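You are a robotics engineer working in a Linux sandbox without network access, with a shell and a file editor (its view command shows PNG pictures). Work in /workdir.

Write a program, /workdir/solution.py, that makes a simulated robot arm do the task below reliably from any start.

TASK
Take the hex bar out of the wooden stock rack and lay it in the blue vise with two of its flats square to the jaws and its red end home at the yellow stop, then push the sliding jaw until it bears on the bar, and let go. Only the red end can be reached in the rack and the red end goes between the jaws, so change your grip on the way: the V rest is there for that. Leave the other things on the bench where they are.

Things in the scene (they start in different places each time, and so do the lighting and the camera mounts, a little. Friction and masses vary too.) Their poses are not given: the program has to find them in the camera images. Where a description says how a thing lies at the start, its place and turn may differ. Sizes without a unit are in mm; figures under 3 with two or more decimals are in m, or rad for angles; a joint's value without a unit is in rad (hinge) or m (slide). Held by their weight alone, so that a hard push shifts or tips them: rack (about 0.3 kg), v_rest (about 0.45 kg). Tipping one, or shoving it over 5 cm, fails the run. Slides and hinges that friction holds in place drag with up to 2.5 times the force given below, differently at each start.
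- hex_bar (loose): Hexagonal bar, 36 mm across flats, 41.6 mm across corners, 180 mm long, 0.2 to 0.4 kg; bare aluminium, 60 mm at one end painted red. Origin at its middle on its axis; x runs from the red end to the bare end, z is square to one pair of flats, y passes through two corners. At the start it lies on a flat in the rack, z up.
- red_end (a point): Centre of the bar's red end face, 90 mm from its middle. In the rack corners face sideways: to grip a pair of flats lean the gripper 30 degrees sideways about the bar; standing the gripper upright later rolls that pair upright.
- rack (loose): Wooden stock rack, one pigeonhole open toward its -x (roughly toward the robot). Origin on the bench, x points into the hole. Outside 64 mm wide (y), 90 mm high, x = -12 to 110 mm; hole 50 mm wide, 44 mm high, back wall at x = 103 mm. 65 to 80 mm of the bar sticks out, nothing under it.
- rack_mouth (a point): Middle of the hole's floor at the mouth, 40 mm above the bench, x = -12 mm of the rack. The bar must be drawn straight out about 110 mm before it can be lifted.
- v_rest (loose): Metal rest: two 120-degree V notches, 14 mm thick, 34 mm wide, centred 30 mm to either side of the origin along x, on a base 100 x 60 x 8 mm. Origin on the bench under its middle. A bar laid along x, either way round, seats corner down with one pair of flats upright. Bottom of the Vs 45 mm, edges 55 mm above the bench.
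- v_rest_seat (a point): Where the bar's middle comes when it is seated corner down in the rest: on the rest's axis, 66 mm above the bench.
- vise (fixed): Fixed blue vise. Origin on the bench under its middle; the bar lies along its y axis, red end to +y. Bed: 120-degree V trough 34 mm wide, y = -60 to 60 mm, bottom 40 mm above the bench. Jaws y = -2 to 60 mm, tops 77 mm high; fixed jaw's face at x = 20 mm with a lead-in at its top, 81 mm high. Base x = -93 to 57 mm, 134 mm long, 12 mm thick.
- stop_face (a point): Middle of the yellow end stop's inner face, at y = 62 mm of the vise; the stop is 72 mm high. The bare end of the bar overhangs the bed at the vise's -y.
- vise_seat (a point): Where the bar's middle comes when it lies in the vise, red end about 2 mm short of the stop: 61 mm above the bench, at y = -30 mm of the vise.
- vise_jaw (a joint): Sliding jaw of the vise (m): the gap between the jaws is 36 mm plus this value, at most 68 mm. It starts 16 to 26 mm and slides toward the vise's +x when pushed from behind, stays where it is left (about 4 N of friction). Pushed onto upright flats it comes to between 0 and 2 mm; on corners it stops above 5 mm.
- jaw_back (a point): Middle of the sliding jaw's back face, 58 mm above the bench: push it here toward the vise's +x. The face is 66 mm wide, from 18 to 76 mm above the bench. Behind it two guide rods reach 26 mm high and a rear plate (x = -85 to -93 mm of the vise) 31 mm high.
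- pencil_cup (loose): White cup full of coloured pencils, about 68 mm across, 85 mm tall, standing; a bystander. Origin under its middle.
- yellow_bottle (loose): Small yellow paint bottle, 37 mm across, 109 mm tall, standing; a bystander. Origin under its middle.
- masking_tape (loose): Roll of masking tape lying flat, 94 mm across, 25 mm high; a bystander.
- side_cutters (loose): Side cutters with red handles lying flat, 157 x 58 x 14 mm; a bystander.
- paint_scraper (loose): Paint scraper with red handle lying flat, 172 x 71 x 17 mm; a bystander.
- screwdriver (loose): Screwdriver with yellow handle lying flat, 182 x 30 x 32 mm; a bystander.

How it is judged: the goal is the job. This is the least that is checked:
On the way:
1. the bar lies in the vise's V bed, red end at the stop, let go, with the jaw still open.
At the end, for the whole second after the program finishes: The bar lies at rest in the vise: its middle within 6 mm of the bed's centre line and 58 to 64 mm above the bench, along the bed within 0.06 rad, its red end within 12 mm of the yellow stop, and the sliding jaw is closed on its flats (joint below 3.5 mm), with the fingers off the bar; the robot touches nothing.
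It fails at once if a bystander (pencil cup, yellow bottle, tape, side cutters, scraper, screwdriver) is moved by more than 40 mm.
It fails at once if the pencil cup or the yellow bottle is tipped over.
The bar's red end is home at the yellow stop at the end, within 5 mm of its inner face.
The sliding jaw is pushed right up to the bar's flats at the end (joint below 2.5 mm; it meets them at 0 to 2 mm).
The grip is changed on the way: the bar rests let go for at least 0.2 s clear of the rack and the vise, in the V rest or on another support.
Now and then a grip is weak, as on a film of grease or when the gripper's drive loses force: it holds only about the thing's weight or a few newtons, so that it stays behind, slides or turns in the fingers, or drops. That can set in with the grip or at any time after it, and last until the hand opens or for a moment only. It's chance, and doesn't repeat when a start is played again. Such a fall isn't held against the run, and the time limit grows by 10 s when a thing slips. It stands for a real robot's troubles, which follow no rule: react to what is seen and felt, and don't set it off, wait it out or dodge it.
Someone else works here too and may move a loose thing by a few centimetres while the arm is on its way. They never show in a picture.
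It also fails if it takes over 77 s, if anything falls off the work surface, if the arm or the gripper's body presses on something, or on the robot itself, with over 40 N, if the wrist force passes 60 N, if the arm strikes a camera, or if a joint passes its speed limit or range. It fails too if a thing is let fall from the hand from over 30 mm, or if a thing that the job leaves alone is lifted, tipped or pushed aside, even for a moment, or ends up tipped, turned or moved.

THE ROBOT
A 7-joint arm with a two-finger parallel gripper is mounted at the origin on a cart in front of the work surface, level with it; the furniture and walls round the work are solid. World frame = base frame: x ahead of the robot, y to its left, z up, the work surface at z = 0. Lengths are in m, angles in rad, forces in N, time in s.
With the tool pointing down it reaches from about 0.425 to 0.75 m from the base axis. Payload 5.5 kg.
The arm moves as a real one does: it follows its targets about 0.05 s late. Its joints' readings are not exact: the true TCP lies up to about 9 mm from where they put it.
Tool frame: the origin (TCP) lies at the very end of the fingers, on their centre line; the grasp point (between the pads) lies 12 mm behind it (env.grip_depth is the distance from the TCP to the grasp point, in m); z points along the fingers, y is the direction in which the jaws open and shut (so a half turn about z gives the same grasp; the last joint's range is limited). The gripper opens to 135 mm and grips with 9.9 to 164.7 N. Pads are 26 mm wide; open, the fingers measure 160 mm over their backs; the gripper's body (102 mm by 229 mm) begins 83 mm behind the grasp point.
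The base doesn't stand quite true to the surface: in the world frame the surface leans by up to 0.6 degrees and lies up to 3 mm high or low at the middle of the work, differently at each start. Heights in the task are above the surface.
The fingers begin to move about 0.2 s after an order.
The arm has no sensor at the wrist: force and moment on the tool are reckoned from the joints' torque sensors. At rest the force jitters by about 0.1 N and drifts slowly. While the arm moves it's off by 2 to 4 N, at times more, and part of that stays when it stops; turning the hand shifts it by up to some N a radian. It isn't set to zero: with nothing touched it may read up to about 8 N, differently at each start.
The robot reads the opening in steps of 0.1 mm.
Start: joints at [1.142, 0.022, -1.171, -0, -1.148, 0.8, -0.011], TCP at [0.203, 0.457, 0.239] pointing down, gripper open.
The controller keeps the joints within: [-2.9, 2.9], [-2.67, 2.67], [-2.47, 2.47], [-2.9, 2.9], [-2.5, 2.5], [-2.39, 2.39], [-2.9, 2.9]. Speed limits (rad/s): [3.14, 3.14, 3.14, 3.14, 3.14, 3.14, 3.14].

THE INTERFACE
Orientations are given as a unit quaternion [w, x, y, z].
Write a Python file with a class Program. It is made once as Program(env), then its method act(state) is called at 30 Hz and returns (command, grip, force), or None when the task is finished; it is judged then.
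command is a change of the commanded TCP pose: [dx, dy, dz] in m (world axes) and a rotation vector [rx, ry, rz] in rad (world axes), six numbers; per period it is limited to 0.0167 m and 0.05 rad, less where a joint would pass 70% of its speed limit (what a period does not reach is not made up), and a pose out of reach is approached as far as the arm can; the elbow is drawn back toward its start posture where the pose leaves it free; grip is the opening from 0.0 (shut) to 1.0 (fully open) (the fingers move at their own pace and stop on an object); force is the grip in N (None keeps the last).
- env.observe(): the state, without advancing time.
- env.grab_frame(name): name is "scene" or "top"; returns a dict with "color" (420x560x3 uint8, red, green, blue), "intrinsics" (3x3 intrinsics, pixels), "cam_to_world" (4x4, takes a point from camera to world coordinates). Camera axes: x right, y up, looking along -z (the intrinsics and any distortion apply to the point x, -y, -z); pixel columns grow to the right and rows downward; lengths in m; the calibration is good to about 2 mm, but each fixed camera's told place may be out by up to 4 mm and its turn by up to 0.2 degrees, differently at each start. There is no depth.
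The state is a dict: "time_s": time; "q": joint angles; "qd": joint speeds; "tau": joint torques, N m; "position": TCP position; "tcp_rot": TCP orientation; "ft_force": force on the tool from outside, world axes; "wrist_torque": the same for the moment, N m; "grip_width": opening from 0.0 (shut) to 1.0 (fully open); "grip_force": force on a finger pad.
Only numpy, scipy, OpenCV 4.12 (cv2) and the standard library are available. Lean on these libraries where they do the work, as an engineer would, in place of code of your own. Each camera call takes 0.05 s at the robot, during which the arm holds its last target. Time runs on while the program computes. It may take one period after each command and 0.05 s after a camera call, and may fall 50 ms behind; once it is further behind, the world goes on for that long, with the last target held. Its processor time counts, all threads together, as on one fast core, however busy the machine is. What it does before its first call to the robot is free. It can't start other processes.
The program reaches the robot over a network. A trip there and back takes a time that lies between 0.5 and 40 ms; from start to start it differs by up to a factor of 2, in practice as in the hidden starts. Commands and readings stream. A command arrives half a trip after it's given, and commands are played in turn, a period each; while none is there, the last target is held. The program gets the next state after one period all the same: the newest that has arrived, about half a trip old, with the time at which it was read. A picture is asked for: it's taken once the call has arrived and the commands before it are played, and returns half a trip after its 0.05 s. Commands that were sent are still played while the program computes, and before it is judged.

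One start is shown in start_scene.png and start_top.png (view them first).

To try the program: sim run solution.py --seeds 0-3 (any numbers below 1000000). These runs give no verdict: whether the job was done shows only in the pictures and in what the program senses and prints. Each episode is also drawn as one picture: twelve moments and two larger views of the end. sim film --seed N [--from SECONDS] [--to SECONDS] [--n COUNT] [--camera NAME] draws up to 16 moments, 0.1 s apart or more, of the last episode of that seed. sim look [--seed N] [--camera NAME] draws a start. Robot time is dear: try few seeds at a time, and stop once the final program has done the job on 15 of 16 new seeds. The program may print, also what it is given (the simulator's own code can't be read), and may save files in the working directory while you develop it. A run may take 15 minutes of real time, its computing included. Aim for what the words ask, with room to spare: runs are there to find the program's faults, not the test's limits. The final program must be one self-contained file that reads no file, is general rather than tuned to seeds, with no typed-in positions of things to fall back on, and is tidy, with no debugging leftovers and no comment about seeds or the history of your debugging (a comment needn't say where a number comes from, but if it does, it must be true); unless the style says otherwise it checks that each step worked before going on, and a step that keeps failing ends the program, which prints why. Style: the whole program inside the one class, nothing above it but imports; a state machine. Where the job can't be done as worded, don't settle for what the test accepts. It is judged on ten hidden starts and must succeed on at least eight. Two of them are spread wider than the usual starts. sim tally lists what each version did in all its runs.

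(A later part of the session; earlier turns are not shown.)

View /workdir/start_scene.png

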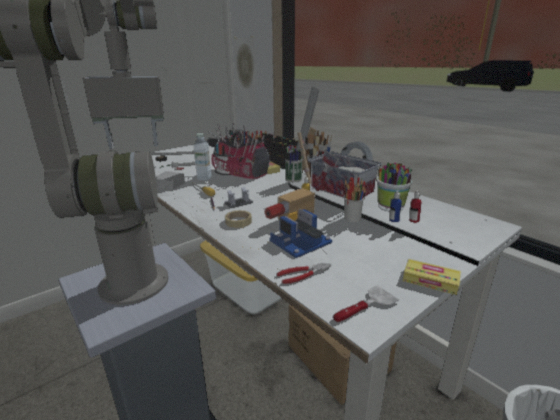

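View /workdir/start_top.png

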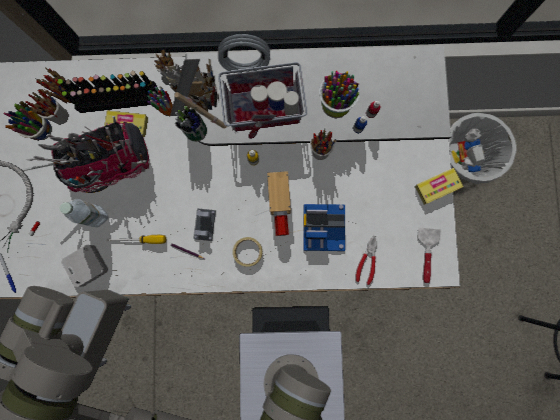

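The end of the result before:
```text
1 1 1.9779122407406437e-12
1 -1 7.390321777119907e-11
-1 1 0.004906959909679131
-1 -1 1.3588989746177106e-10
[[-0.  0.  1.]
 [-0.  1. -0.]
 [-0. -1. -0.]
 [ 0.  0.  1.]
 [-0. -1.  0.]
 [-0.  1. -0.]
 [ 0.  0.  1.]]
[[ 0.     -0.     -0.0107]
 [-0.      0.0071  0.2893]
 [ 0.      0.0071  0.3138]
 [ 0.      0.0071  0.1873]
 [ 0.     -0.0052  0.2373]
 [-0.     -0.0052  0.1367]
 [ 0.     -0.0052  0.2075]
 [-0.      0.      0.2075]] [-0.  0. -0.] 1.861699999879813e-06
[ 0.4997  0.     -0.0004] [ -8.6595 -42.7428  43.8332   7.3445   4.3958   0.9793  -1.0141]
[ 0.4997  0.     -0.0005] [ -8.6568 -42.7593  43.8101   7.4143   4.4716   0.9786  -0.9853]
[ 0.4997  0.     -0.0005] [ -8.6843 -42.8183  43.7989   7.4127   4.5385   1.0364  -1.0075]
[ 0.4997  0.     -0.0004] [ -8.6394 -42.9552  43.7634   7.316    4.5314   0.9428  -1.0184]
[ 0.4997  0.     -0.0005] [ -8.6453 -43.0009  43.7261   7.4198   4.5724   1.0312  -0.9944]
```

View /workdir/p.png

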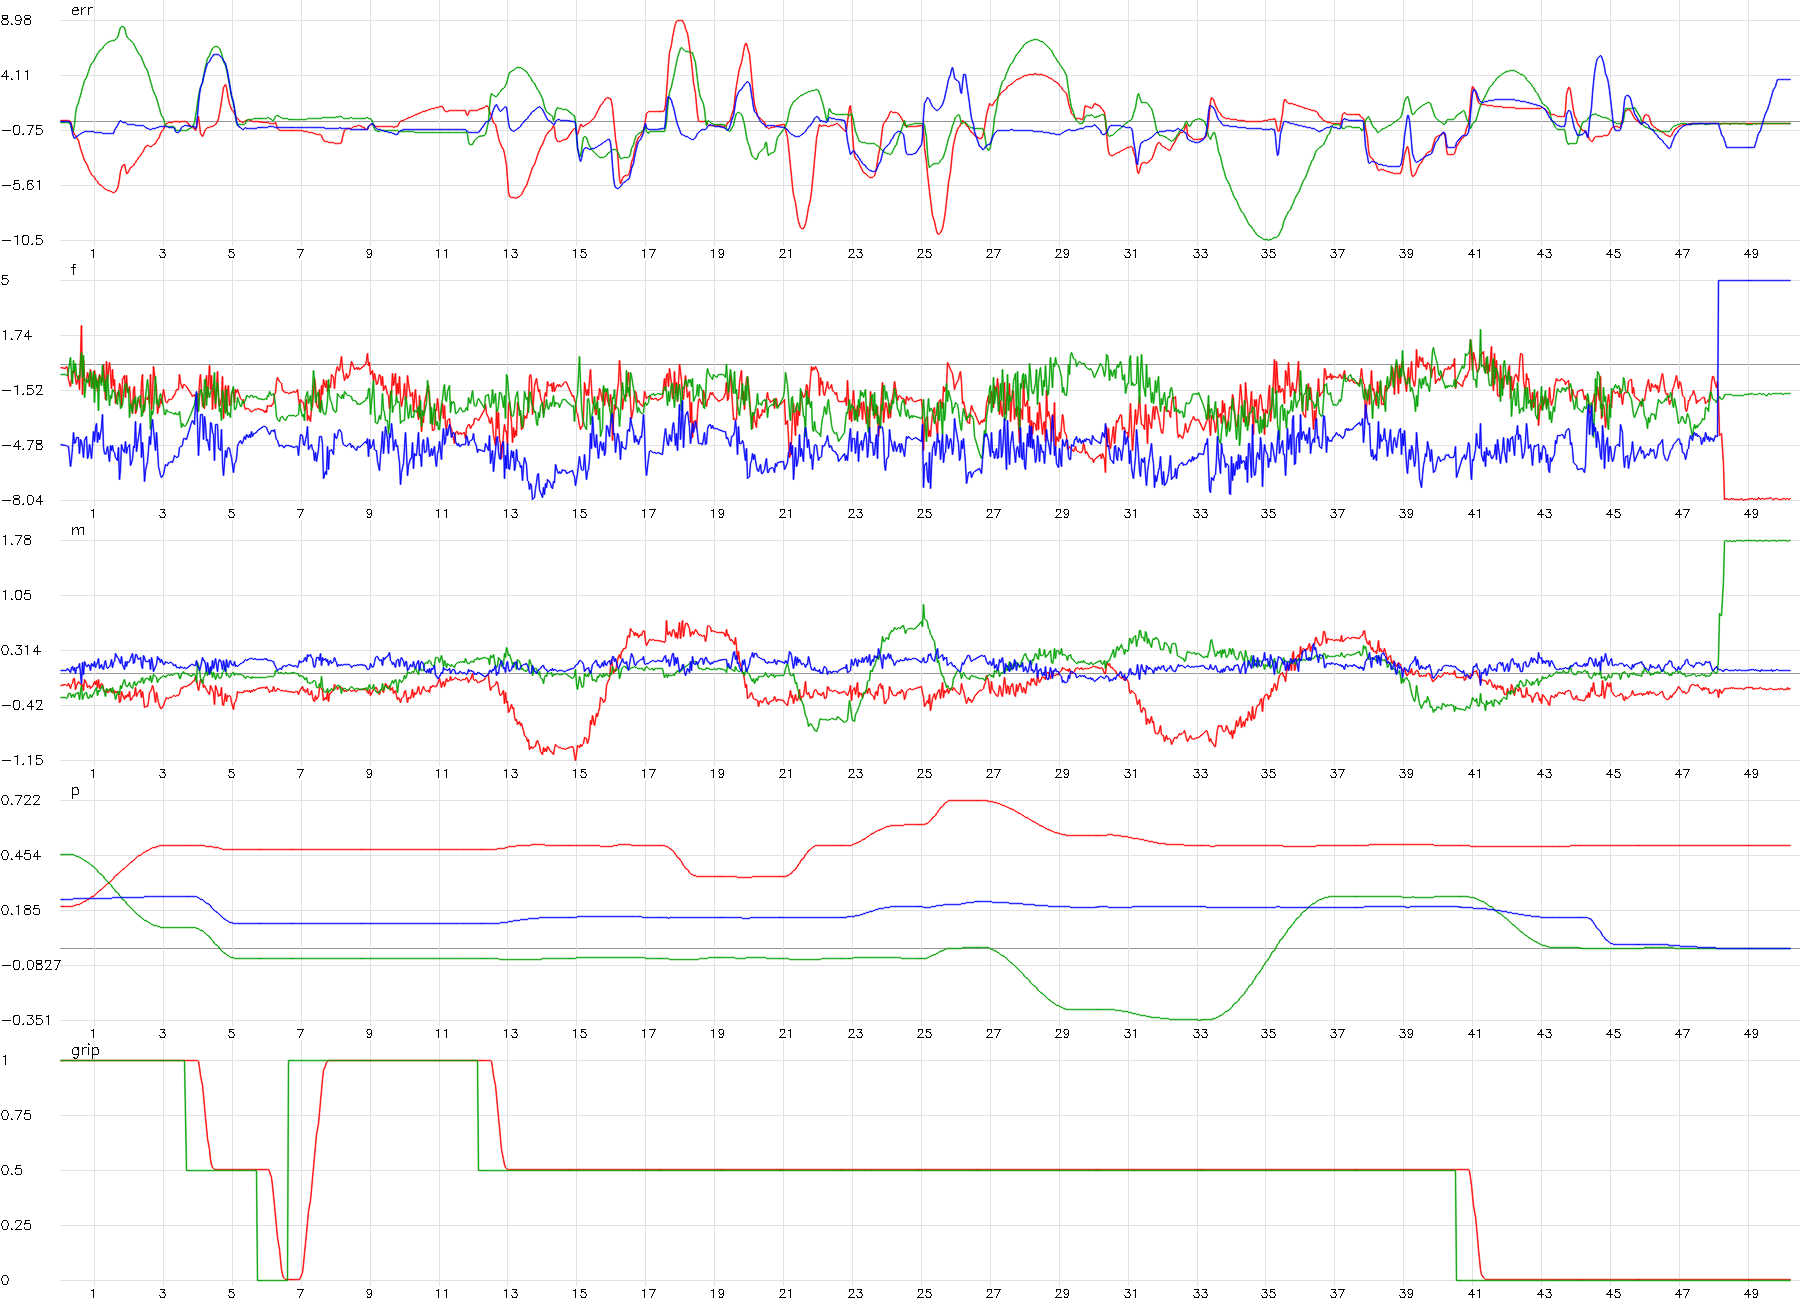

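```bash
cd /workdir; cat > v3.py <<'E'
import pickle,cv2,numpy as np
def crop(i,cam,u,v,h=36,z=9):
    fr,st=pickle.load(open(f'data/s{i}.pkl','rb'))
    a=np.mean([f['color'] for f in fr[cam]],0)[v-h:v+h,u-h:u+h,::-1]
    a=(255*(a/220).clip(0,1)**.7).astype('u1')
    return cv2.resize(a,None,fx=z,fy=z,interpolation=cv2.INTER_CUBIC)
L=[crop(4,'top',362,218),crop(3,'top',229,194),crop(4,'top',276,175),crop(4,'scene',336,245),crop(2,'scene',358,230),crop(3,'scene',350,230),crop(0,'scene',315,232),crop(5,'scene',305,240),crop(7,'top',278,172)]
cv2.imwrite('z.png',np.vstack([np.hstack(L[i:i+3]) for i in (0,3,6)]))
E
python3 v3.py; sim look --seed 4 --camera top; ls pics; python3 -c "
import cv2,glob
for f in glob.glob('pics/*'): print(f,cv2.imread(f).shape)"
```

View /workdir/z.png

```text
picture: /workdir/pics/look_1.png
film_9_2.png
look_1.png
pics/film_9_2.png (1125, 1200, 3)
pics/look_1.png (420, 560, 3)
```

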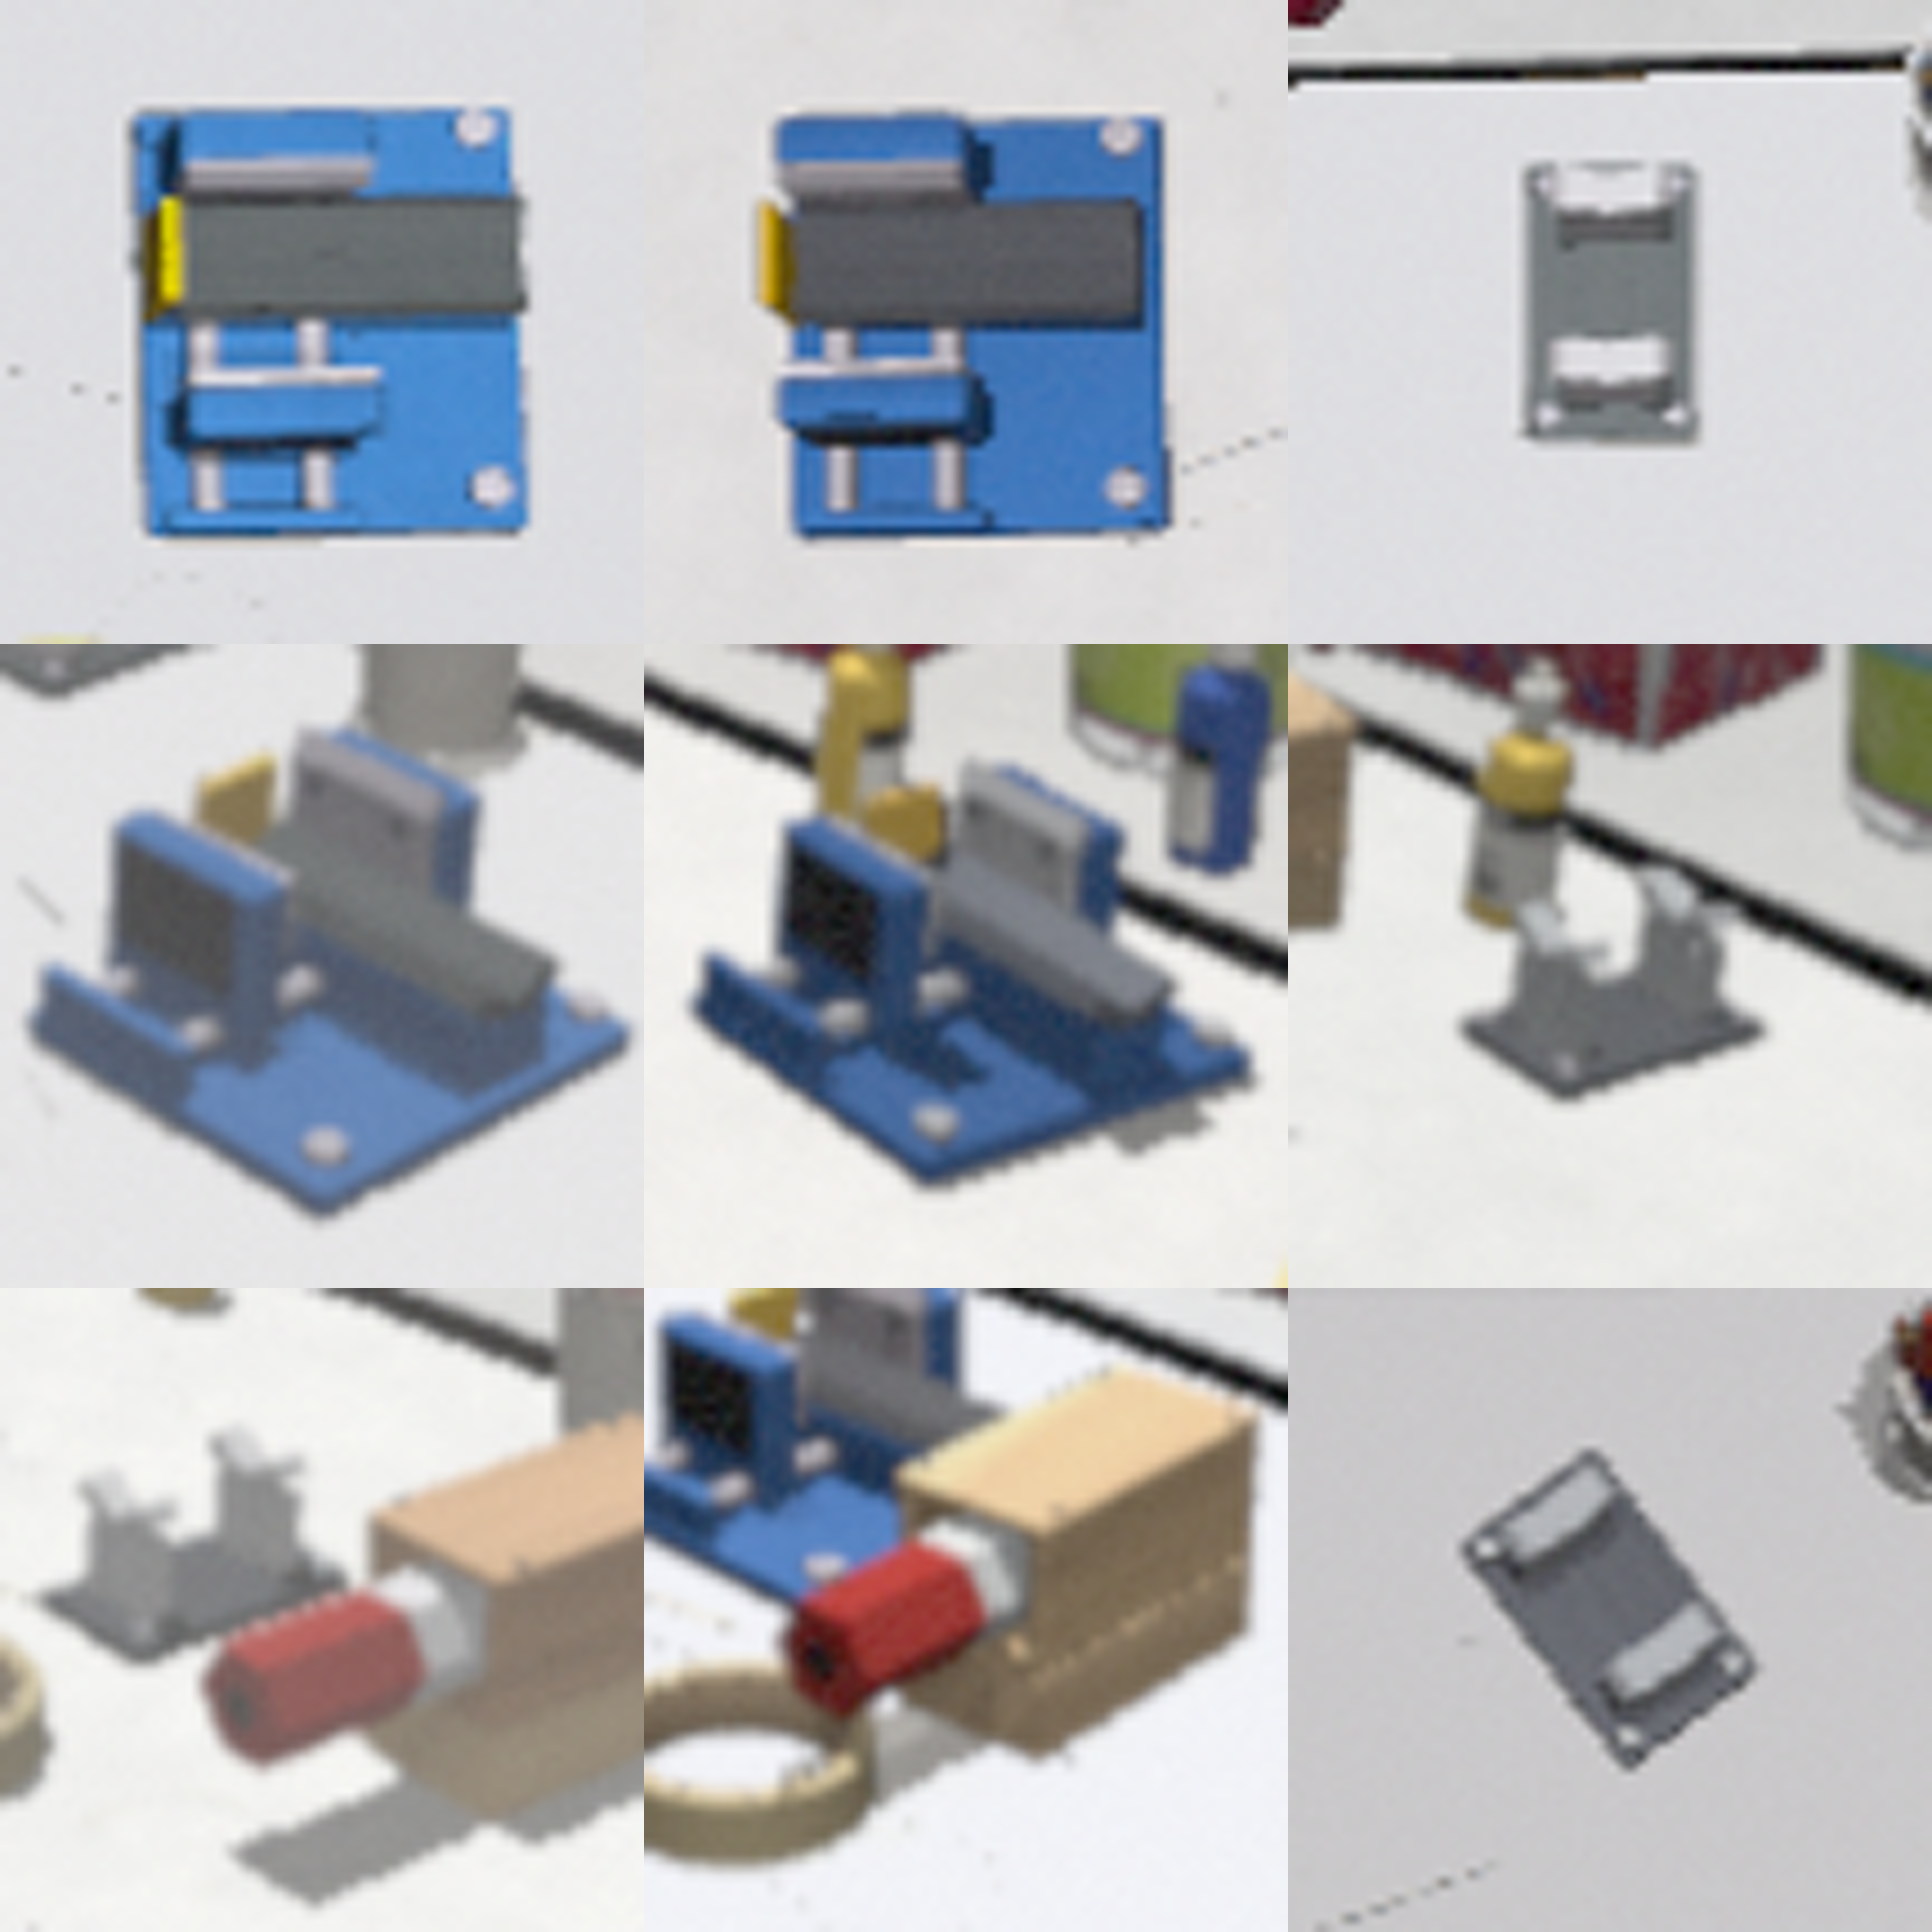

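```bash
cd /workdir; cat > vis.py <<'E'
import itertools
import cv2
import numpy as np
from scipy.spatial import ConvexHull
from scipy.spatial.transform import Rotation

class V:
    AXES = np.array([[0,0,1],[0,1,0],[0,-1,0],[0,0,1],[0,-1,0],[0,1,0],[0,0,1.]])
    LINKS = np.array([[0,0,0],[0,0,.2786],[0,0,.3138],[0,.0212,0],[0,0,.4246],[0,0,.1367],[0,-.0156,0]])
    SLOTS = dict(top=slice(0,6),scene=slice(6,12),hand=slice(12,19),bench=slice(19,22),vise=slice(22,25),jaw=slice(25,26),rack=slice(26,29),rest=slice(29,32),bar=slice(32,38))
    @staticmethod
    def pose(p=(0,0,0),r=(0,0,0)):
        T=np.eye(4); T[:3,:3]=cv2.Rodrigues(np.array(r,float))[0]; T[:3,3]=p; return T
    @staticmethod
    def apply(T,P): return P@T[:3,:3].T+T[:3,3]
    @staticmethod
    def box(x,y,z): return np.array(list(itertools.product(x,y,z)))/1000
    def links(s,q):
        T=np.eye(4); out=[]
        for o,a,v in zip(s.LINKS,s.AXES,q):
            T=T@s.pose(o,a*v); out.append(T)
        return out+[T@s.pose((0,0,.415))]
    def solid(s,parts,blind=()):
        planes=[];rows=[]
        for k,v in enumerate(list(parts)+list(blind)):
            eq=ConvexHull(v).equations
            eq=eq[np.unique(eq.round(5)+0.,axis=0,return_index=True)[1]]
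            planes.append(eq)
            if k>=len(parts): continue
            on=np.abs(v@eq[:,:3].T+eq[:,3])<1e-6
            for i,j in itertools.combinations(range(len(eq)),2):
                e=v[on[:,i]&on[:,j]]
                if len(e)==2:
                    d=e[1]-e[0]; L=np.linalg.norm(d); n=int(L/.005)
                    for t in np.linspace(0,1,n+2)[1:-1] if L>.009 else (): rows.append(np.r_[e[0]+t*d,d/L,eq[i,:3],eq[j,:3]])
        return dict(planes=np.vstack(planes),starts=np.cumsum([0]+[len(p) for p in planes[:-1]]),edges=np.array(rows).reshape(-1,4,3))
    def build(s,D):
        b=s.box
        hexa=lambda x0,x1:np.array([[x,20.785*np.cos(a),20.785*np.sin(a)] for x in(x0,x1) for a in np.arange(6)*np.pi/3])/1000
        def wing(along,side,z,axis,w=17,t=5):
            P=np.array([[a,side*u,z+h] for a in along for u,h in((0,0),(w,w*.577),(w+t*.5,w*.577-t*.866),(0,-t*1.155))])/1000
            return P if axis==0 else P[:,[1,0,2]]
        hx,hy,r=D['hx'],D['hy'],D['r']
        body=np.array([[sx*(hx-r+r*np.cos(a))+D['ox'],sy*(hy-r+r*np.sin(a)),z] for sx in(1,-1) for sy in(1,-1) for a in np.linspace(0,np.pi/2,4) for z in(D['z0'],D['z1'])])/1000
        def drum(r,lo,hi,axis): return np.roll(np.array([[r*np.cos(a),r*np.sin(a),h] for a in np.arange(8)*np.pi/4 for h in(lo,hi)]),axis-2,axis=1)/1000
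        s.models=dict(
          vise=s.solid([b((-93,57),(-67,67),(0,12)),b((20,D['fx']),(-2,60),(12,77)),b((-D['sw'],D['sw']),(62,D['sy']),(12,72)),wing((-60,60),1,40,1),wing((-60,60),-1,40,1)],[b((-16,16),(-60,60),(12,38)),b((-93,-85),(-2,60),(12,31))]),
          jaw=s.solid([b((D['jx'],-16),(-4,62),(18,77))]),
          rack=s.solid([b((-12,110),(-32,32),(0,90))]),
          rest=s.solid([b((-50,50),(-30,30),(0,8))]+[wing((x-7,x+7),sd,45,0) for x in(-30,30) for sd in(1,-1)],[b((x-7,x+7),(-15,15),(8,44)) for x in(-30,30)]),
          bar=s.solid([hexa(-90,-30),hexa(-30,90)]),
          hand=s.solid([body],[b((-D['bx'],-hx),(-20,20),(-135,-85)),drum(38,-450,D['z0'],2),b((-30,30),(-hy,hy),(D['z1'],-94))]),
          left=s.solid([b((-D['fw'],D['fw']),(0,D['ft']),(-90,D['fz']))]),right=s.solid([b((-D['fw'],D['fw']),(-D['ft'],0),(-90,D['fz']))]),
          fore=s.solid([],[b((-55,55),(-55,55),(0,400)),drum(65,-90,90,1)+[0,0,.4246]]),
          wrist=s.solid([],[b((-45,45),(-90,-30),(0,137)),drum(50,-125,20,1)+[0,0,.1367]]))
    def reset(s):
        s.x=np.zeros(38); s.P=np.diag(np.r_[np.tile(np.repeat([.002,.0017],3),2),np.full(7,.004),.002,.005,.005,np.full(16,.01)]**2)
        s.parent='rack'; s.bar0=s.pose((.006,0,.058))
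    def place(s,name,value,sigma):
        k=s.SLOTS[name]; s.x[k]=value; s.P[k,:]=0; s.P[:,k]=0; s.P[k,k]=np.diag(np.square(sigma))
    def where(s,name,x,st):
        if name=='bench': z,a,b=x[s.SLOTS[name]]; return s.pose((.55,0,z),(a,b,0))@s.pose((-.55,0,0))
        if name in('vise','rack','rest'):
            u,v,a=x[s.SLOTS[name]]; return s.where('bench',x,st)@s.pose((u,v,0),(0,0,a))
        if name=='jaw': return s.where('vise',x,st)@s.pose((-x[25],0,0))
        if name=='bar': d=x[32:38]; return s.where(s.parent,x,st)@s.bar0@s.pose(d[:3],d[3:])
        L=s.links(st['q']+x[12:19])
        if name in('left','right'): return L[7]@s.pose((0,st['grip_width']*.0675*(1 if name=='left' else -1),0))
        return L[dict(hand=7,fore=3,wrist=4)[name]]
    def eye(s,f,x):
        d=x[s.SLOTS[f['name']]]; return f['cam_to_world']@s.pose(d[:3],d[3:])
    def project(s,f,x,P,T=np.eye(4)):
        M=f['intrinsics']@np.diag([1,-1,-1])@(np.linalg.inv(s.eye(f,x))@T)[:3]
        c=P@M[:,:3].T+M[:,3]; return c[...,:2]/c[...,2:]
    def hidden(s,f,P,skip=()):
        eye=s.eye(f,s.x)[:3,3]; out=np.zeros(len(P),bool)
        for name,m in s.models.items():
            if name in skip: continue
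            pl=m['planes']@np.linalg.inv(s.where(name,s.x,f['state']))
            a=P@pl[:,:3].T+pl[:,3]+.0003; d=pl[:,:3]@eye+pl[:,3]+.0003-a
            t=-a/np.where(np.abs(d)<1e-9,1e-9,d)
            enter=np.maximum.reduceat(np.where(d<0,t,.001),m['starts'],axis=1)
            leave=np.minimum.reduceat(np.where(d>=0,t,1),m['starts'],axis=1)
            out|=(enter<leave).any(1)
        return out
    def outline(s,name,f):
        T=s.where(name,s.x,f['state']); E=s.models[name]['edges']
        view=s.apply(np.linalg.inv(T),s.eye(f,s.x)[:3,3])-E[:,0]
        a,b=(view*E[:,2]).sum(1)>0,(view*E[:,3]).sum(1)>0
        sharp=(E[:,2]*E[:,3]).sum(1)<.6
        E=E[(a!=b)|(a&b&sharp)]
        E=E[~s.hidden(f,s.apply(T,E[:,0]))]
        u=s.project(f,s.x,E[:,0],T); t=s.project(f,s.x,E[:,0]+.005*E[:,1],T)-u
        L=np.linalg.norm(t,axis=1); ok=(L>.5)&(u>8).all(1)&(u<[552,412]).all(1)
        return E[ok,0],u[ok],(t/L[:,None])[ok][:,::-1]*[1,-1]
    def contrast(s,f,u,n):
        """u: N x K x 2"""
        m=u.astype(np.float32)
        g=cv2.remap(f['gx'],m,None,cv2.INTER_LINEAR)*n[:,None,None,0]+cv2.remap(f['gy'],m,None,cv2.INTER_LINEAR)*n[:,None,None,1]
        return np.sqrt((g*g).sum(2))
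    def frame(s,f,name,st):
        f=dict(f,name=name,state=st); im=f['color'].astype(np.float32)
        f['gx']=cv2.Scharr(im,-1,1,0,scale=1/32); f['gy']=cv2.Scharr(im,-1,0,1,scale=1/32); return f
    def slide(s,f,u,n,reach):
        g=np.mgrid[-reach:reach+1,-reach:reach+1].reshape(2,-1).T
        c=s.contrast(f,u[:,None]+g,n); sc=(c/(c+25)).mean(0); return g,sc
    def match(s,f,u,n,reach):
        t=np.arange(-reach-1,reach+1.01,.5)
        c=s.contrast(f,u[:,None]+t[:,None]*n[:,None],n)
        mid=c[:,2:-2]; peak=(mid>=c[:,1:-3])&(mid>=c[:,3:-1])&(mid>6)
        sc=peak*np.sqrt(mid)*np.exp(-.5*(t[2:-2]/reach)**2)
        k=sc.argmax(1); i=np.arange(len(u)); a,b,d=c[i,k],c[i,k+2],c[i,k+4]
        off=t[k+2]+np.clip(.5*(a-d)/np.minimum(a-2*b+d,-1e-6),-.5,.5)
        return u+off[:,None]*n,(sc.max(1)>0)*b/(b+20)
    def fit(s,groups,frames,reach=4,rounds=3):
        x0=s.x.copy(); info0=np.linalg.inv(s.P); s.stats={}
        views=[]
        for f in frames:
            for grp in groups:
                O=[(nm,)+s.outline(nm,f) for nm in grp]; O=[o for o in O if len(o[1])]
                if sum(len(o[1]) for o in O)<15: continue
                sh=np.zeros(2)
                if reach:
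                    g,sc=s.slide(f,np.vstack([o[2] for o in O]),np.vstack([o[3] for o in O]),reach); sh=g[(sc-.001*(g*g).sum(1)).argmax()]
                views+=[(f,nm,P,n,sh) for nm,P,u,n in O]
        s.data=[]
        for it in range(rounds):
            H=info0.copy(); grad=info0@(x0-s.x); s.data=[]
            for f,nm,P,n,sh in views:
                pr=lambda x:(s.project(f,x,P,s.where(nm,x,f['state']))*n).sum(1)
                u=s.project(f,s.x,P,s.where(nm,s.x,f['state'])); u0=u+sh*(it==0)
                m,w=s.match(f,u0,n,2 if it==0 else 1.5)
                r=((m-u)*n).sum(1); e=((m-u0)*n).sum(1)
                w=w/(1+(e/(1.5 if it==0 else .6))**2)
                J=np.zeros((len(P),38)); base=(u*n).sum(1)
                for k in s.depends(nm,f):
                    x=s.x.copy(); x[k]+=1e-5; J[:,k]=(pr(x)-base)/1e-5
                H+=J.T@(J*w[:,None]); grad+=J.T@(w*r)
                s.stats[nm,f['name']]=(len(P),round(float(np.mean((w>0)&(abs(e)<.7))),2),round(float(np.median(abs(e))),2))
                s.data.append((f,nm,P,n,m,w))
            s.x=s.x+np.linalg.solve(H,grad)
        s.P=np.linalg.inv(H)
    def depends(s,nm,f):
        up=dict(vise='bench',rack='bench',rest='bench',jaw='vise',bar=s.parent,left='hand',right='hand')
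        k=list(range(38)[s.SLOTS[f['name']]])
        while nm:
            if nm in s.SLOTS: k+=range(38)[s.SLOTS[nm]]
            nm=up.get(nm)
        return k
    def colours(s,f):
        im=cv2.GaussianBlur(f['color'].astype(np.float32),(0,0),.6)
        c=s.project(f,s.x,np.array([[.75,.35,0],[.35,-.35,0]])).astype(int)
        bench=im[c[0,1]:c[1,1],c[0,0]:c[1,0]].reshape(-1,3)
        r,g,b=cv2.split((im+1)/np.percentile(bench,60,axis=0).astype(np.float32))
        ramp=lambda v,lo,hi:np.clip((v-lo)/(hi-lo),0,1)
        hi=np.maximum(np.maximum(r,g),b); sat=1-np.minimum(np.minimum(r,g),b)/hi; grey=ramp(sat,.35,.2)
        return dict(blue=ramp(1-r/b,.25,.4),red=ramp(1-np.maximum(g,b)/r,.35,.5),yellow=ramp(b/g,.55,.4)*ramp(g/r,.55,.7)*ramp(r,.3,.45),
          wood=ramp(b/r,.85,.72)*ramp(b/r,.3,.42)*ramp(g/r,.55,.68)*ramp(g/r,1.12,1.02)*ramp(r,.4,.6),
          dark=grey*ramp(hi,.7,.45),light=grey*ramp(hi,.5,.75),pencil=ramp(g,.6,.4)*ramp(b/r,.95,.75))
    @staticmethod
    def grid(x,y,z,nx,ny): return np.array([[a,b,z] for a in np.linspace(*x,nx) for b in np.linspace(*y,ny)])/1000
    def probes(s):
        g=s.grid; ring=lambda r,z,n=12:np.array([[r*np.cos(a),r*np.sin(a),z] for a in np.arange(n)*2*np.pi/n])/1000
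        frame=lambda x,y,z:np.vstack([g(x,y,z,5,2),g(x,np.multiply(y,.6),z,2,3)])
        return dict(
          vise=('blue',360,[('blue',1,np.vstack([g((-87,-30),(-45,-15),12,4,3),g((32,51),(-45,-15),12,2,3),g((-88,-68),(-62,62),12,2,5)])),('dark',1,g((-11,11),(-54,54),47,2,7)),('yellow',.5,g((-8,8),(65,65),72,3,1)),('blue',-1,frame((-100,64),(-75,75),6))]),
          rack=('wood',180,[('wood',1,g((-7,105),(-27,27),90,7,4)),('wood',-.7,frame((-19,117),(-39,39),90))]),
          rest=('dark',180,[('dark',1,np.vstack([g((-45,45),(-25,25),8,7,2),g((-12,12),(-12,12),8,3,3)])),('light',.6,g((-30,30),(-11,11),50,2,3)),('dark',-.7,frame((-56,56),(-36,36),4))]),
          cup=('pencil',1,[('pencil',1,np.vstack([ring(10,120,5),ring(22,120)])),('pencil',-1,ring(55,120))]),
          bottle=('yellow',1,[('yellow',1,ring(13,80)),('yellow',-1,ring(30,70)),('light',.3,ring(2,105,3))]))
    def search(s,f,maps,name):
        key,span,probes=s.probes()[name]
        def score(xy,yaws):
            out=np.zeros((len(yaws),len(xy)))
            for i,a in enumerate(yaws):
                for c,w,P in probes:
                    u=s.project(f,s.x,np.c_[xy,np.zeros(len(xy))][:,None]+s.apply(s.pose(r=(0,0,a)),P))
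                    out[i]+=w*cv2.remap(maps[c],u.astype(np.float32),None,cv2.INTER_LINEAR).mean(1)
            return out/sum(max(p[1],0) for p in probes)
        xy=np.mgrid[.33:.82:.008,-.48:.48:.008].reshape(2,-1).T
        u=s.project(f,s.x,np.c_[xy,np.full(len(xy),probes[0][2][0,2])]).astype(np.float32)
        k=dict(vise=41,rack=41,rest=21,cup=13,bottle=9)[name]
        near=cv2.remap(cv2.blur(maps[key],(k,k)),u[:,None],None,cv2.INTER_LINEAR)[:,0]
        xy=xy[near>.3]
        yaws=np.radians(np.arange(0,span,12)); sc=score(xy,yaws); i,j=np.unravel_index(sc.argmax(),sc.shape)
        sec=sc[:,np.linalg.norm(xy-xy[j],axis=1)>.06]; nn=len(xy)
        xy=xy[j]+np.mgrid[-4:5,-4:5].reshape(2,-1).T*.0015; yaws=yaws[i]+np.radians(np.arange(-9,10,3))
        sc=score(xy,yaws); i,j=np.unravel_index(sc.argmax(),sc.shape)
        return np.r_[xy[j],yaws[i]],sc.max(),sec.max() if sec.size else 0,nn
    def draw(s,f,names,c,h=50,z=6):
        u0=np.round(s.project(f,s.x,np.array(c))).astype(int)-h
        im=cv2.copyMakeBorder(f['color'][:,:,::-1],200,200,200,200,0)[u0[1]+200:u0[1]+200+2*h,u0[0]+200:u0[0]+200+2*h]
        im=cv2.resize((255*(im/225).clip(0,1)**.7).astype('u1'),None,fx=z,fy=z,interpolation=cv2.INTER_CUBIC)
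        for nm in names:
            for u in s.outline(nm,f)[1]: cv2.circle(im,tuple(np.round((u-u0+.5)*z-.5).astype(int)),1,(0,255,0),-1)
        return im
D=dict(fx=42,sw=14,sy=68,jx=-38,hx=38,hy=114,r=15,ox=0,z0=-225,z1=-105,bx=75,fw=13,ft=12,fz=0)
E
cat > t1.py <<'E'
from vis import *; import pickle,time
np.set_printoptions(precision=4,suppress=True,linewidth=170)
v=V(); v.build(D)
def init(v,F,pr=True):
    v.reset(); maps=v.colours(F[0])
    for nm in('vise','rack','rest','cup','bottle'):
        t=time.time(); p,sc,sec,n=v.search(F[0],maps,nm)
        if pr: print(nm,p,round(sc,2),round(sec,2),n,round(time.time()-t,3))
        if nm=='rack':
            if np.cos(p[2])<0: p=p+[.098*np.cos(p[2]),.098*np.sin(p[2]),-np.pi]
        if nm in v.SLOTS: v.place(nm,p,[.008,.008,.1])
    v.place('jaw',.021,[.004]); v.place('bar',0,[.005,.003,.0003,.005,.005,.03])
    v.fit([['vise','jaw'],['rack','bar'],['rest']],F[:1],reach=2)
    v.fit([['vise','jaw','rack','bar','rest']],F,reach=4)
if __name__=='__main__':
  L=[]
  for i in range(8):
    fr,st=pickle.load(open(f'data/s{i}.pkl','rb')); F=[v.frame(fr[c][0],c,st) for c in('top','scene')]
    t=time.time(); init(v,F); print(time.time()-t,v.stats,v.x[:12]*1e3,v.x[19:]*1e3,sep='\n')
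    if i in(0,2,4): L.append(np.hstack([v.draw(f,['vise','jaw','rack','bar','rest'],v.where(nm,v.x,st)[:3,3]+[0,0,.04],36,5) for f in F for nm in('vise','rack','rest')]))
  cv2.imwrite('z.png',np.vstack(L))
E
OMP_NUM_THREADS=1 python3 t1.py
```

View /workdir/z.png

```text
vise [0.517  0.144  6.0214] 0.98 0.36 240 0.055
rack [ 0.498 -0.243  0.   ] 0.97 0.82 235 0.02
rest [ 0.5205 -0.091  -0.0524] 0.95 0.54 394 0.033
cup [ 0.7205 -0.1245 -0.1571] 1.0 0.77 441 0.007
bottle [0.7095 0.1295 0.1571] 0.76 0.58 67 0.008
0.4555931091308594
{('vise', 'top'): (362, 0.62, 0.37), ('jaw', 'top'): (51, 0.69, 0.55), ('rack', 'top'): (100, 0.93, 0.17), ('bar', 'top'): (108, 0.96, 0.18), ('rest', 'top'): (160, 0.97, 0.13), ('vise', 'scene'): (361, 0.39, 0.82), ('jaw', 'scene'): (84, 0.42, 0.8), ('rack', 'scene'): (151, 0.79, 0.32), ('bar', 'scene'): (108, 0.83, 0.22), ('rest', 'scene'): (140, 0.61, 0.51)}
[ 0.5486 -0.2025 -1.146  -0.2293  0.0057  0.3996 -0.2    -0.3992 -0.5359 -0.8581 -0.5018  0.4778]
[   1.7393    3.2741    1.6837  517.355   144.6742 6031.7832   21.9249  497.235  -240.9359  -79.115   521.022   -91.2232  -71.7299   -6.1195    0.3471    0.0398
   -0.0347    1.0082   10.4424]
vise [0.573  0.2125 0.    ] 0.99 0.38 244 0.055
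rack [0.605  0.074  0.0524] 1.0 0.72 214 0.019
rest [ 0.663  -0.157   0.3665] 0.88 0.55 400 0.032
cup [ 0.65   -0.0225  0.0524] 1.0 0.84 477 0.007
bottle [ 0.692   0.1555 -0.1571] 0.72 0.55 87 0.007
0.49927520751953125
{('vise', 'top'): (359, 0.62, 0.55), ('jaw', 'top'): (51, 0.82, 0.21), ('rack', 'top'): (99, 0.97, 0.23), ('bar', 'top'): (104, 0.88, 0.12), ('rest', 'top'): (160, 0.91, 0.19), ('vise', 'scene'): (286, 0.56, 0.52), ('jaw', 'scene'): (84, 0.38, 0.89), ('rack', 'scene'): (152, 0.58, 0.51), ('bar', 'scene'): (104, 0.67, 0.45), ('rest', 'scene'): (141, 0.58, 0.64)}
[ 0.5008  0.4187 -1.7536  1.3175 -1.5634  0.0277 -1.5025  0.7556  0.2062  1.0212  1.5706 -0.4279]
[   0.9168    4.4479    7.1996  574.812   211.2456   18.2295   19.6396  607.8505   69.2411   83.3973  666.1332 -159.5088  386.1085    1.3996    0.9298    0.0527
    0.2083    0.2497  -10.752 ]
vise [ 0.658  -0.261   6.0737] 0.97 0.39 209 0.051
rack [0.623  0.2305 0.0524] 1.0 0.71 213 0.018
rest [0.599  0.072  2.7751] 0.89 0.59 863 0.052
cup [ 0.7075  0.1215 -0.1571] 0.99 0.79 530 0.007
bottle [ 0.7365 -0.1105  0.1571] 0.74 0.55 76 0.008
0.4736161231994629
{('vise', 'top'): (354, 0.72, 0.33), ('jaw', 'top'): (51, 0.76, 0.28), ('rack', 'top'): (110, 0.95, 0.12), ('bar', 'top'): (104, 0.75, 0.2), ('rest', 'top'): (160, 0.89, 0.29), ('vise', 'scene'): (314, 0.59, 0.57), ('jaw', 'scene'): (84, 0.2, 1.07), ('rack', 'scene'): (149, 0.77, 0.4), ('bar', 'scene'): (104, 0.72, 0.51), ('rest', 'scene'): (117, 0.66, 0.46)}
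[ 0.0835 -1.0932 -0.674  -1.0403  0.1621  0.7034  1.2493  0.7748 -0.5326 -0.2364 -2.0057  0.2959]
[   0.3137    8.2354   -0.5635  651.8524 -259.2946 6104.991    22.7735  622.0428  231.1144   76.0233  598.5925   73.3192 2773.8077   -0.7483   -0.8246    0.0134
   -0.3655   -0.3179   15.2472]
vise [0.5955 0.1635 0.    ] 0.98 0.37 236 0.053
rack [ 0.6245 -0.0305  2.8798] 1.0 0.76 196 0.018
rest [ 0.6485 -0.1905  2.9845] 0.91 0.59 419 0.03
cup [ 0.717   0.1155 -0.1571] 0.94 0.8 454 0.007
bottle [ 0.687  -0.0975  0.1571] 0.77 0.55 62 0.007
0.505256175994873
{('vise', 'top'): (359, 0.57, 0.5), ('jaw', 'top'): (51, 0.86, 0.23), ('rack', 'top'): (99, 0.96, 0.18), ('bar', 'top'): (104, 0.98, 0.08), ('rest', 'top'): (160, 0.9, 0.19), ('vise', 'scene'): (242, 0.6, 0.6), ('jaw', 'scene'): (84, 0.32, 0.87), ('rack', 'scene'): (152, 0.72, 0.44), ('bar', 'scene'): (104, 0.9, 0.25), ('rest', 'scene'): (139, 0.61, 0.5)}
[-0.9802 -0.435  -2.0792 -0.2474  0.5086 -0.392   1.1134  1.1699  1.5088  1.2396 -0.3772 -0.3818]
[   0.3995   -1.5617   -1.367   593.716   167.3761   11.1261   23.0521  530.945    -5.9727 -252.3032  647.7269 -187.4883 3008.2716   -0.8344    0.9882   -0.0155
   -0.2116   -0.9892   -2.5597]
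vise [ 0.538  -0.2655  0.    ] 1.0 0.33 217 0.052
rack [0.658  0.266  2.6704] 1.0 0.61 221 0.02
rest [ 0.674   0.005  -0.0524] 0.87 0.62 292 0.027
cup [ 0.716  -0.1345 -0.1047] 0.99 0.72 521 0.007
bottle [ 0.679   0.144  -0.1571] 0.79 0.62 61 0.008
0.4779388904571533
{('vise', 'top'): (358, 0.65, 0.38), ('jaw', 'top'): (51, 0.67, 0.5), ('rack', 'top'): (106, 0.99, 0.11), ('bar', 'top'): (88, 0.84, 0.18), ('rest', 'top'): (140, 0.89, 0.21), ('vise', 'scene'): (309, 0.27, 1.08), ('jaw', 'scene'): (84, 0.48, 0.74), ('rack', 'scene'): (116, 0.91, 0.18), ('bar', 'scene'): (88, 0.83, 0.27), ('rest', 'scene'): (139, 0.56, 0.5)}
[ 0.7243  0.0465 -0.3201  0.3544 -0.8304  2.2789 -0.3606 -0.598  -1.2456 -0.3321 -1.5998 -1.1761]
[   1.3897    1.1658    2.0715  536.3987 -265.7907  -12.9285   23.9249  568.9958  309.9771 -483.1831  671.7834    3.288   -29.8471    1.9857    0.4179    0.0583
   -0.7263    0.7347    5.9217]
vise [ 0.586  -0.0035  0.0524] 0.99 0.36 216 0.052
rack [ 0.4915 -0.158   0.1047] 0.99 0.71 229 0.02
rest [0.495  0.2545 2.9322] 0.89 0.56 295 0.026
cup [ 0.6965  0.136  -0.1571] 1.0 0.82 513 0.007
bottle [ 0.6935 -0.173   0.1571] 0.78 0.55 62 0.008
0.46400904655456543
{('vise', 'top'): (333, 0.56, 0.54), ('jaw', 'top'): (47, 0.94, 0.15), ('rack', 'top'): (99, 0.97, 0.13), ('bar', 'top'): (104, 0.99, 0.14), ('rest', 'top'): (160, 0.93, 0.2), ('vise', 'scene'): (216, 0.51, 0.69), ('jaw', 'scene'): (84, 0.42, 0.85), ('rack', 'scene'): (151, 0.74, 0.42), ('bar', 'scene'): (104, 0.83, 0.19), ('rest', 'scene'): (118, 0.4, 0.8)}
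[-0.4312  0.3899 -1.3863  0.4681 -0.1178  0.9395 -0.2467  0.9117  1.3514  1.0317 -0.4644 -0.5251]
[  -0.0472    2.7277    0.8756  585.0476   -2.3972   26.4363   22.4486  493.3954 -158.7624   95.6478  496.8687  255.789  2897.0316    0.6007    0.8394    0.0147
    0.3795   -0.2712   -4.0511]
vise [ 0.5795 -0.016   0.2094] 0.95 0.36 171 0.047
rack [ 0.4695 -0.2035  0.1571] 1.0 0.63 224 0.019
rest [0.6705 0.144  2.6704] 0.71 0.58 400 0.03
cup [0.629  0.275  0.1047] 0.95 0.79 311 0.007
bottle [ 0.434   0.3985 -0.1047] 0.58 0 36 0.007
0.43271470069885254
{('vise', 'top'): (333, 0.58, 0.55), ('jaw', 'top'): (47, 0.85, 0.26), ('rack', 'top'): (99, 0.95, 0.23), ('bar', 'top'): (93, 0.97, 0.08), ('rest', 'top'): (160, 0.89, 0.23), ('vise', 'scene'): (254, 0.63, 0.52), ('jaw', 'scene'): (84, 0.43, 0.82), ('rack', 'scene'): (151, 0.87, 0.29), ('bar', 'scene'): (104, 0.9, 0.17), ('rest', 'scene'): (60, 0.72, 0.48)}
[-1.3588  0.3444 -3.3927  0.6929  0.7037 -0.1356  0.7639 -0.4318  1.8491 -0.2221 -0.4916  0.0456]
[   2.9642    3.1788    4.7332  579.8849  -12.1645  179.0196   24.045   471.2463 -202.6474  173.2292  667.112   147.8369 2628.6752    1.7368    0.3405    0.0336
    0.0849    0.823   -10.0039]
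vise [0.5605 0.219  6.1785] 0.99 0.37 251 0.056
rack [ 0.65   -0.254   2.6704] 1.0 0.62 215 0.019
rest [ 0.6435 -0.013   0.6283] 0.9 0.55 295 0.027
cup [ 0.695  -0.144  -0.0524] 1.0 0.82 456 0.007
bottle [0.724 0.141 0.   ] 0.76 0.53 57 0.007
0.5017645359039307
{('vise', 'top'): (358, 0.64, 0.41), ('jaw', 'top'): (51, 0.78, 0.32), ('rack', 'top'): (100, 0.88, 0.27), ('bar', 'top'): (108, 0.87, 0.14), ('rest', 'top'): (160, 0.93, 0.17), ('vise', 'scene'): (339, 0.5, 0.7), ('jaw', 'scene'): (84, 0.44, 0.8), ('rack', 'scene'): (152, 0.82, 0.28), ('bar', 'scene'): (108, 0.83, 0.16), ('rest', 'scene'): (148, 0.66, 0.42)}
[-1.0399  0.1445 -2.5757 -0.0112 -0.1447 -0.2538  0.3868  1.165   1.7649  1.1672  0.0754  0.0322]
[   0.8215    7.2094   -0.694   561.1794  220.8332 6173.7715   24.1308  563.1291 -209.3687 -466.0022  642.9573  -12.0452  627.2842   -2.8194   -0.0725    0.0388
    0.303     1.2935    5.2721]
```

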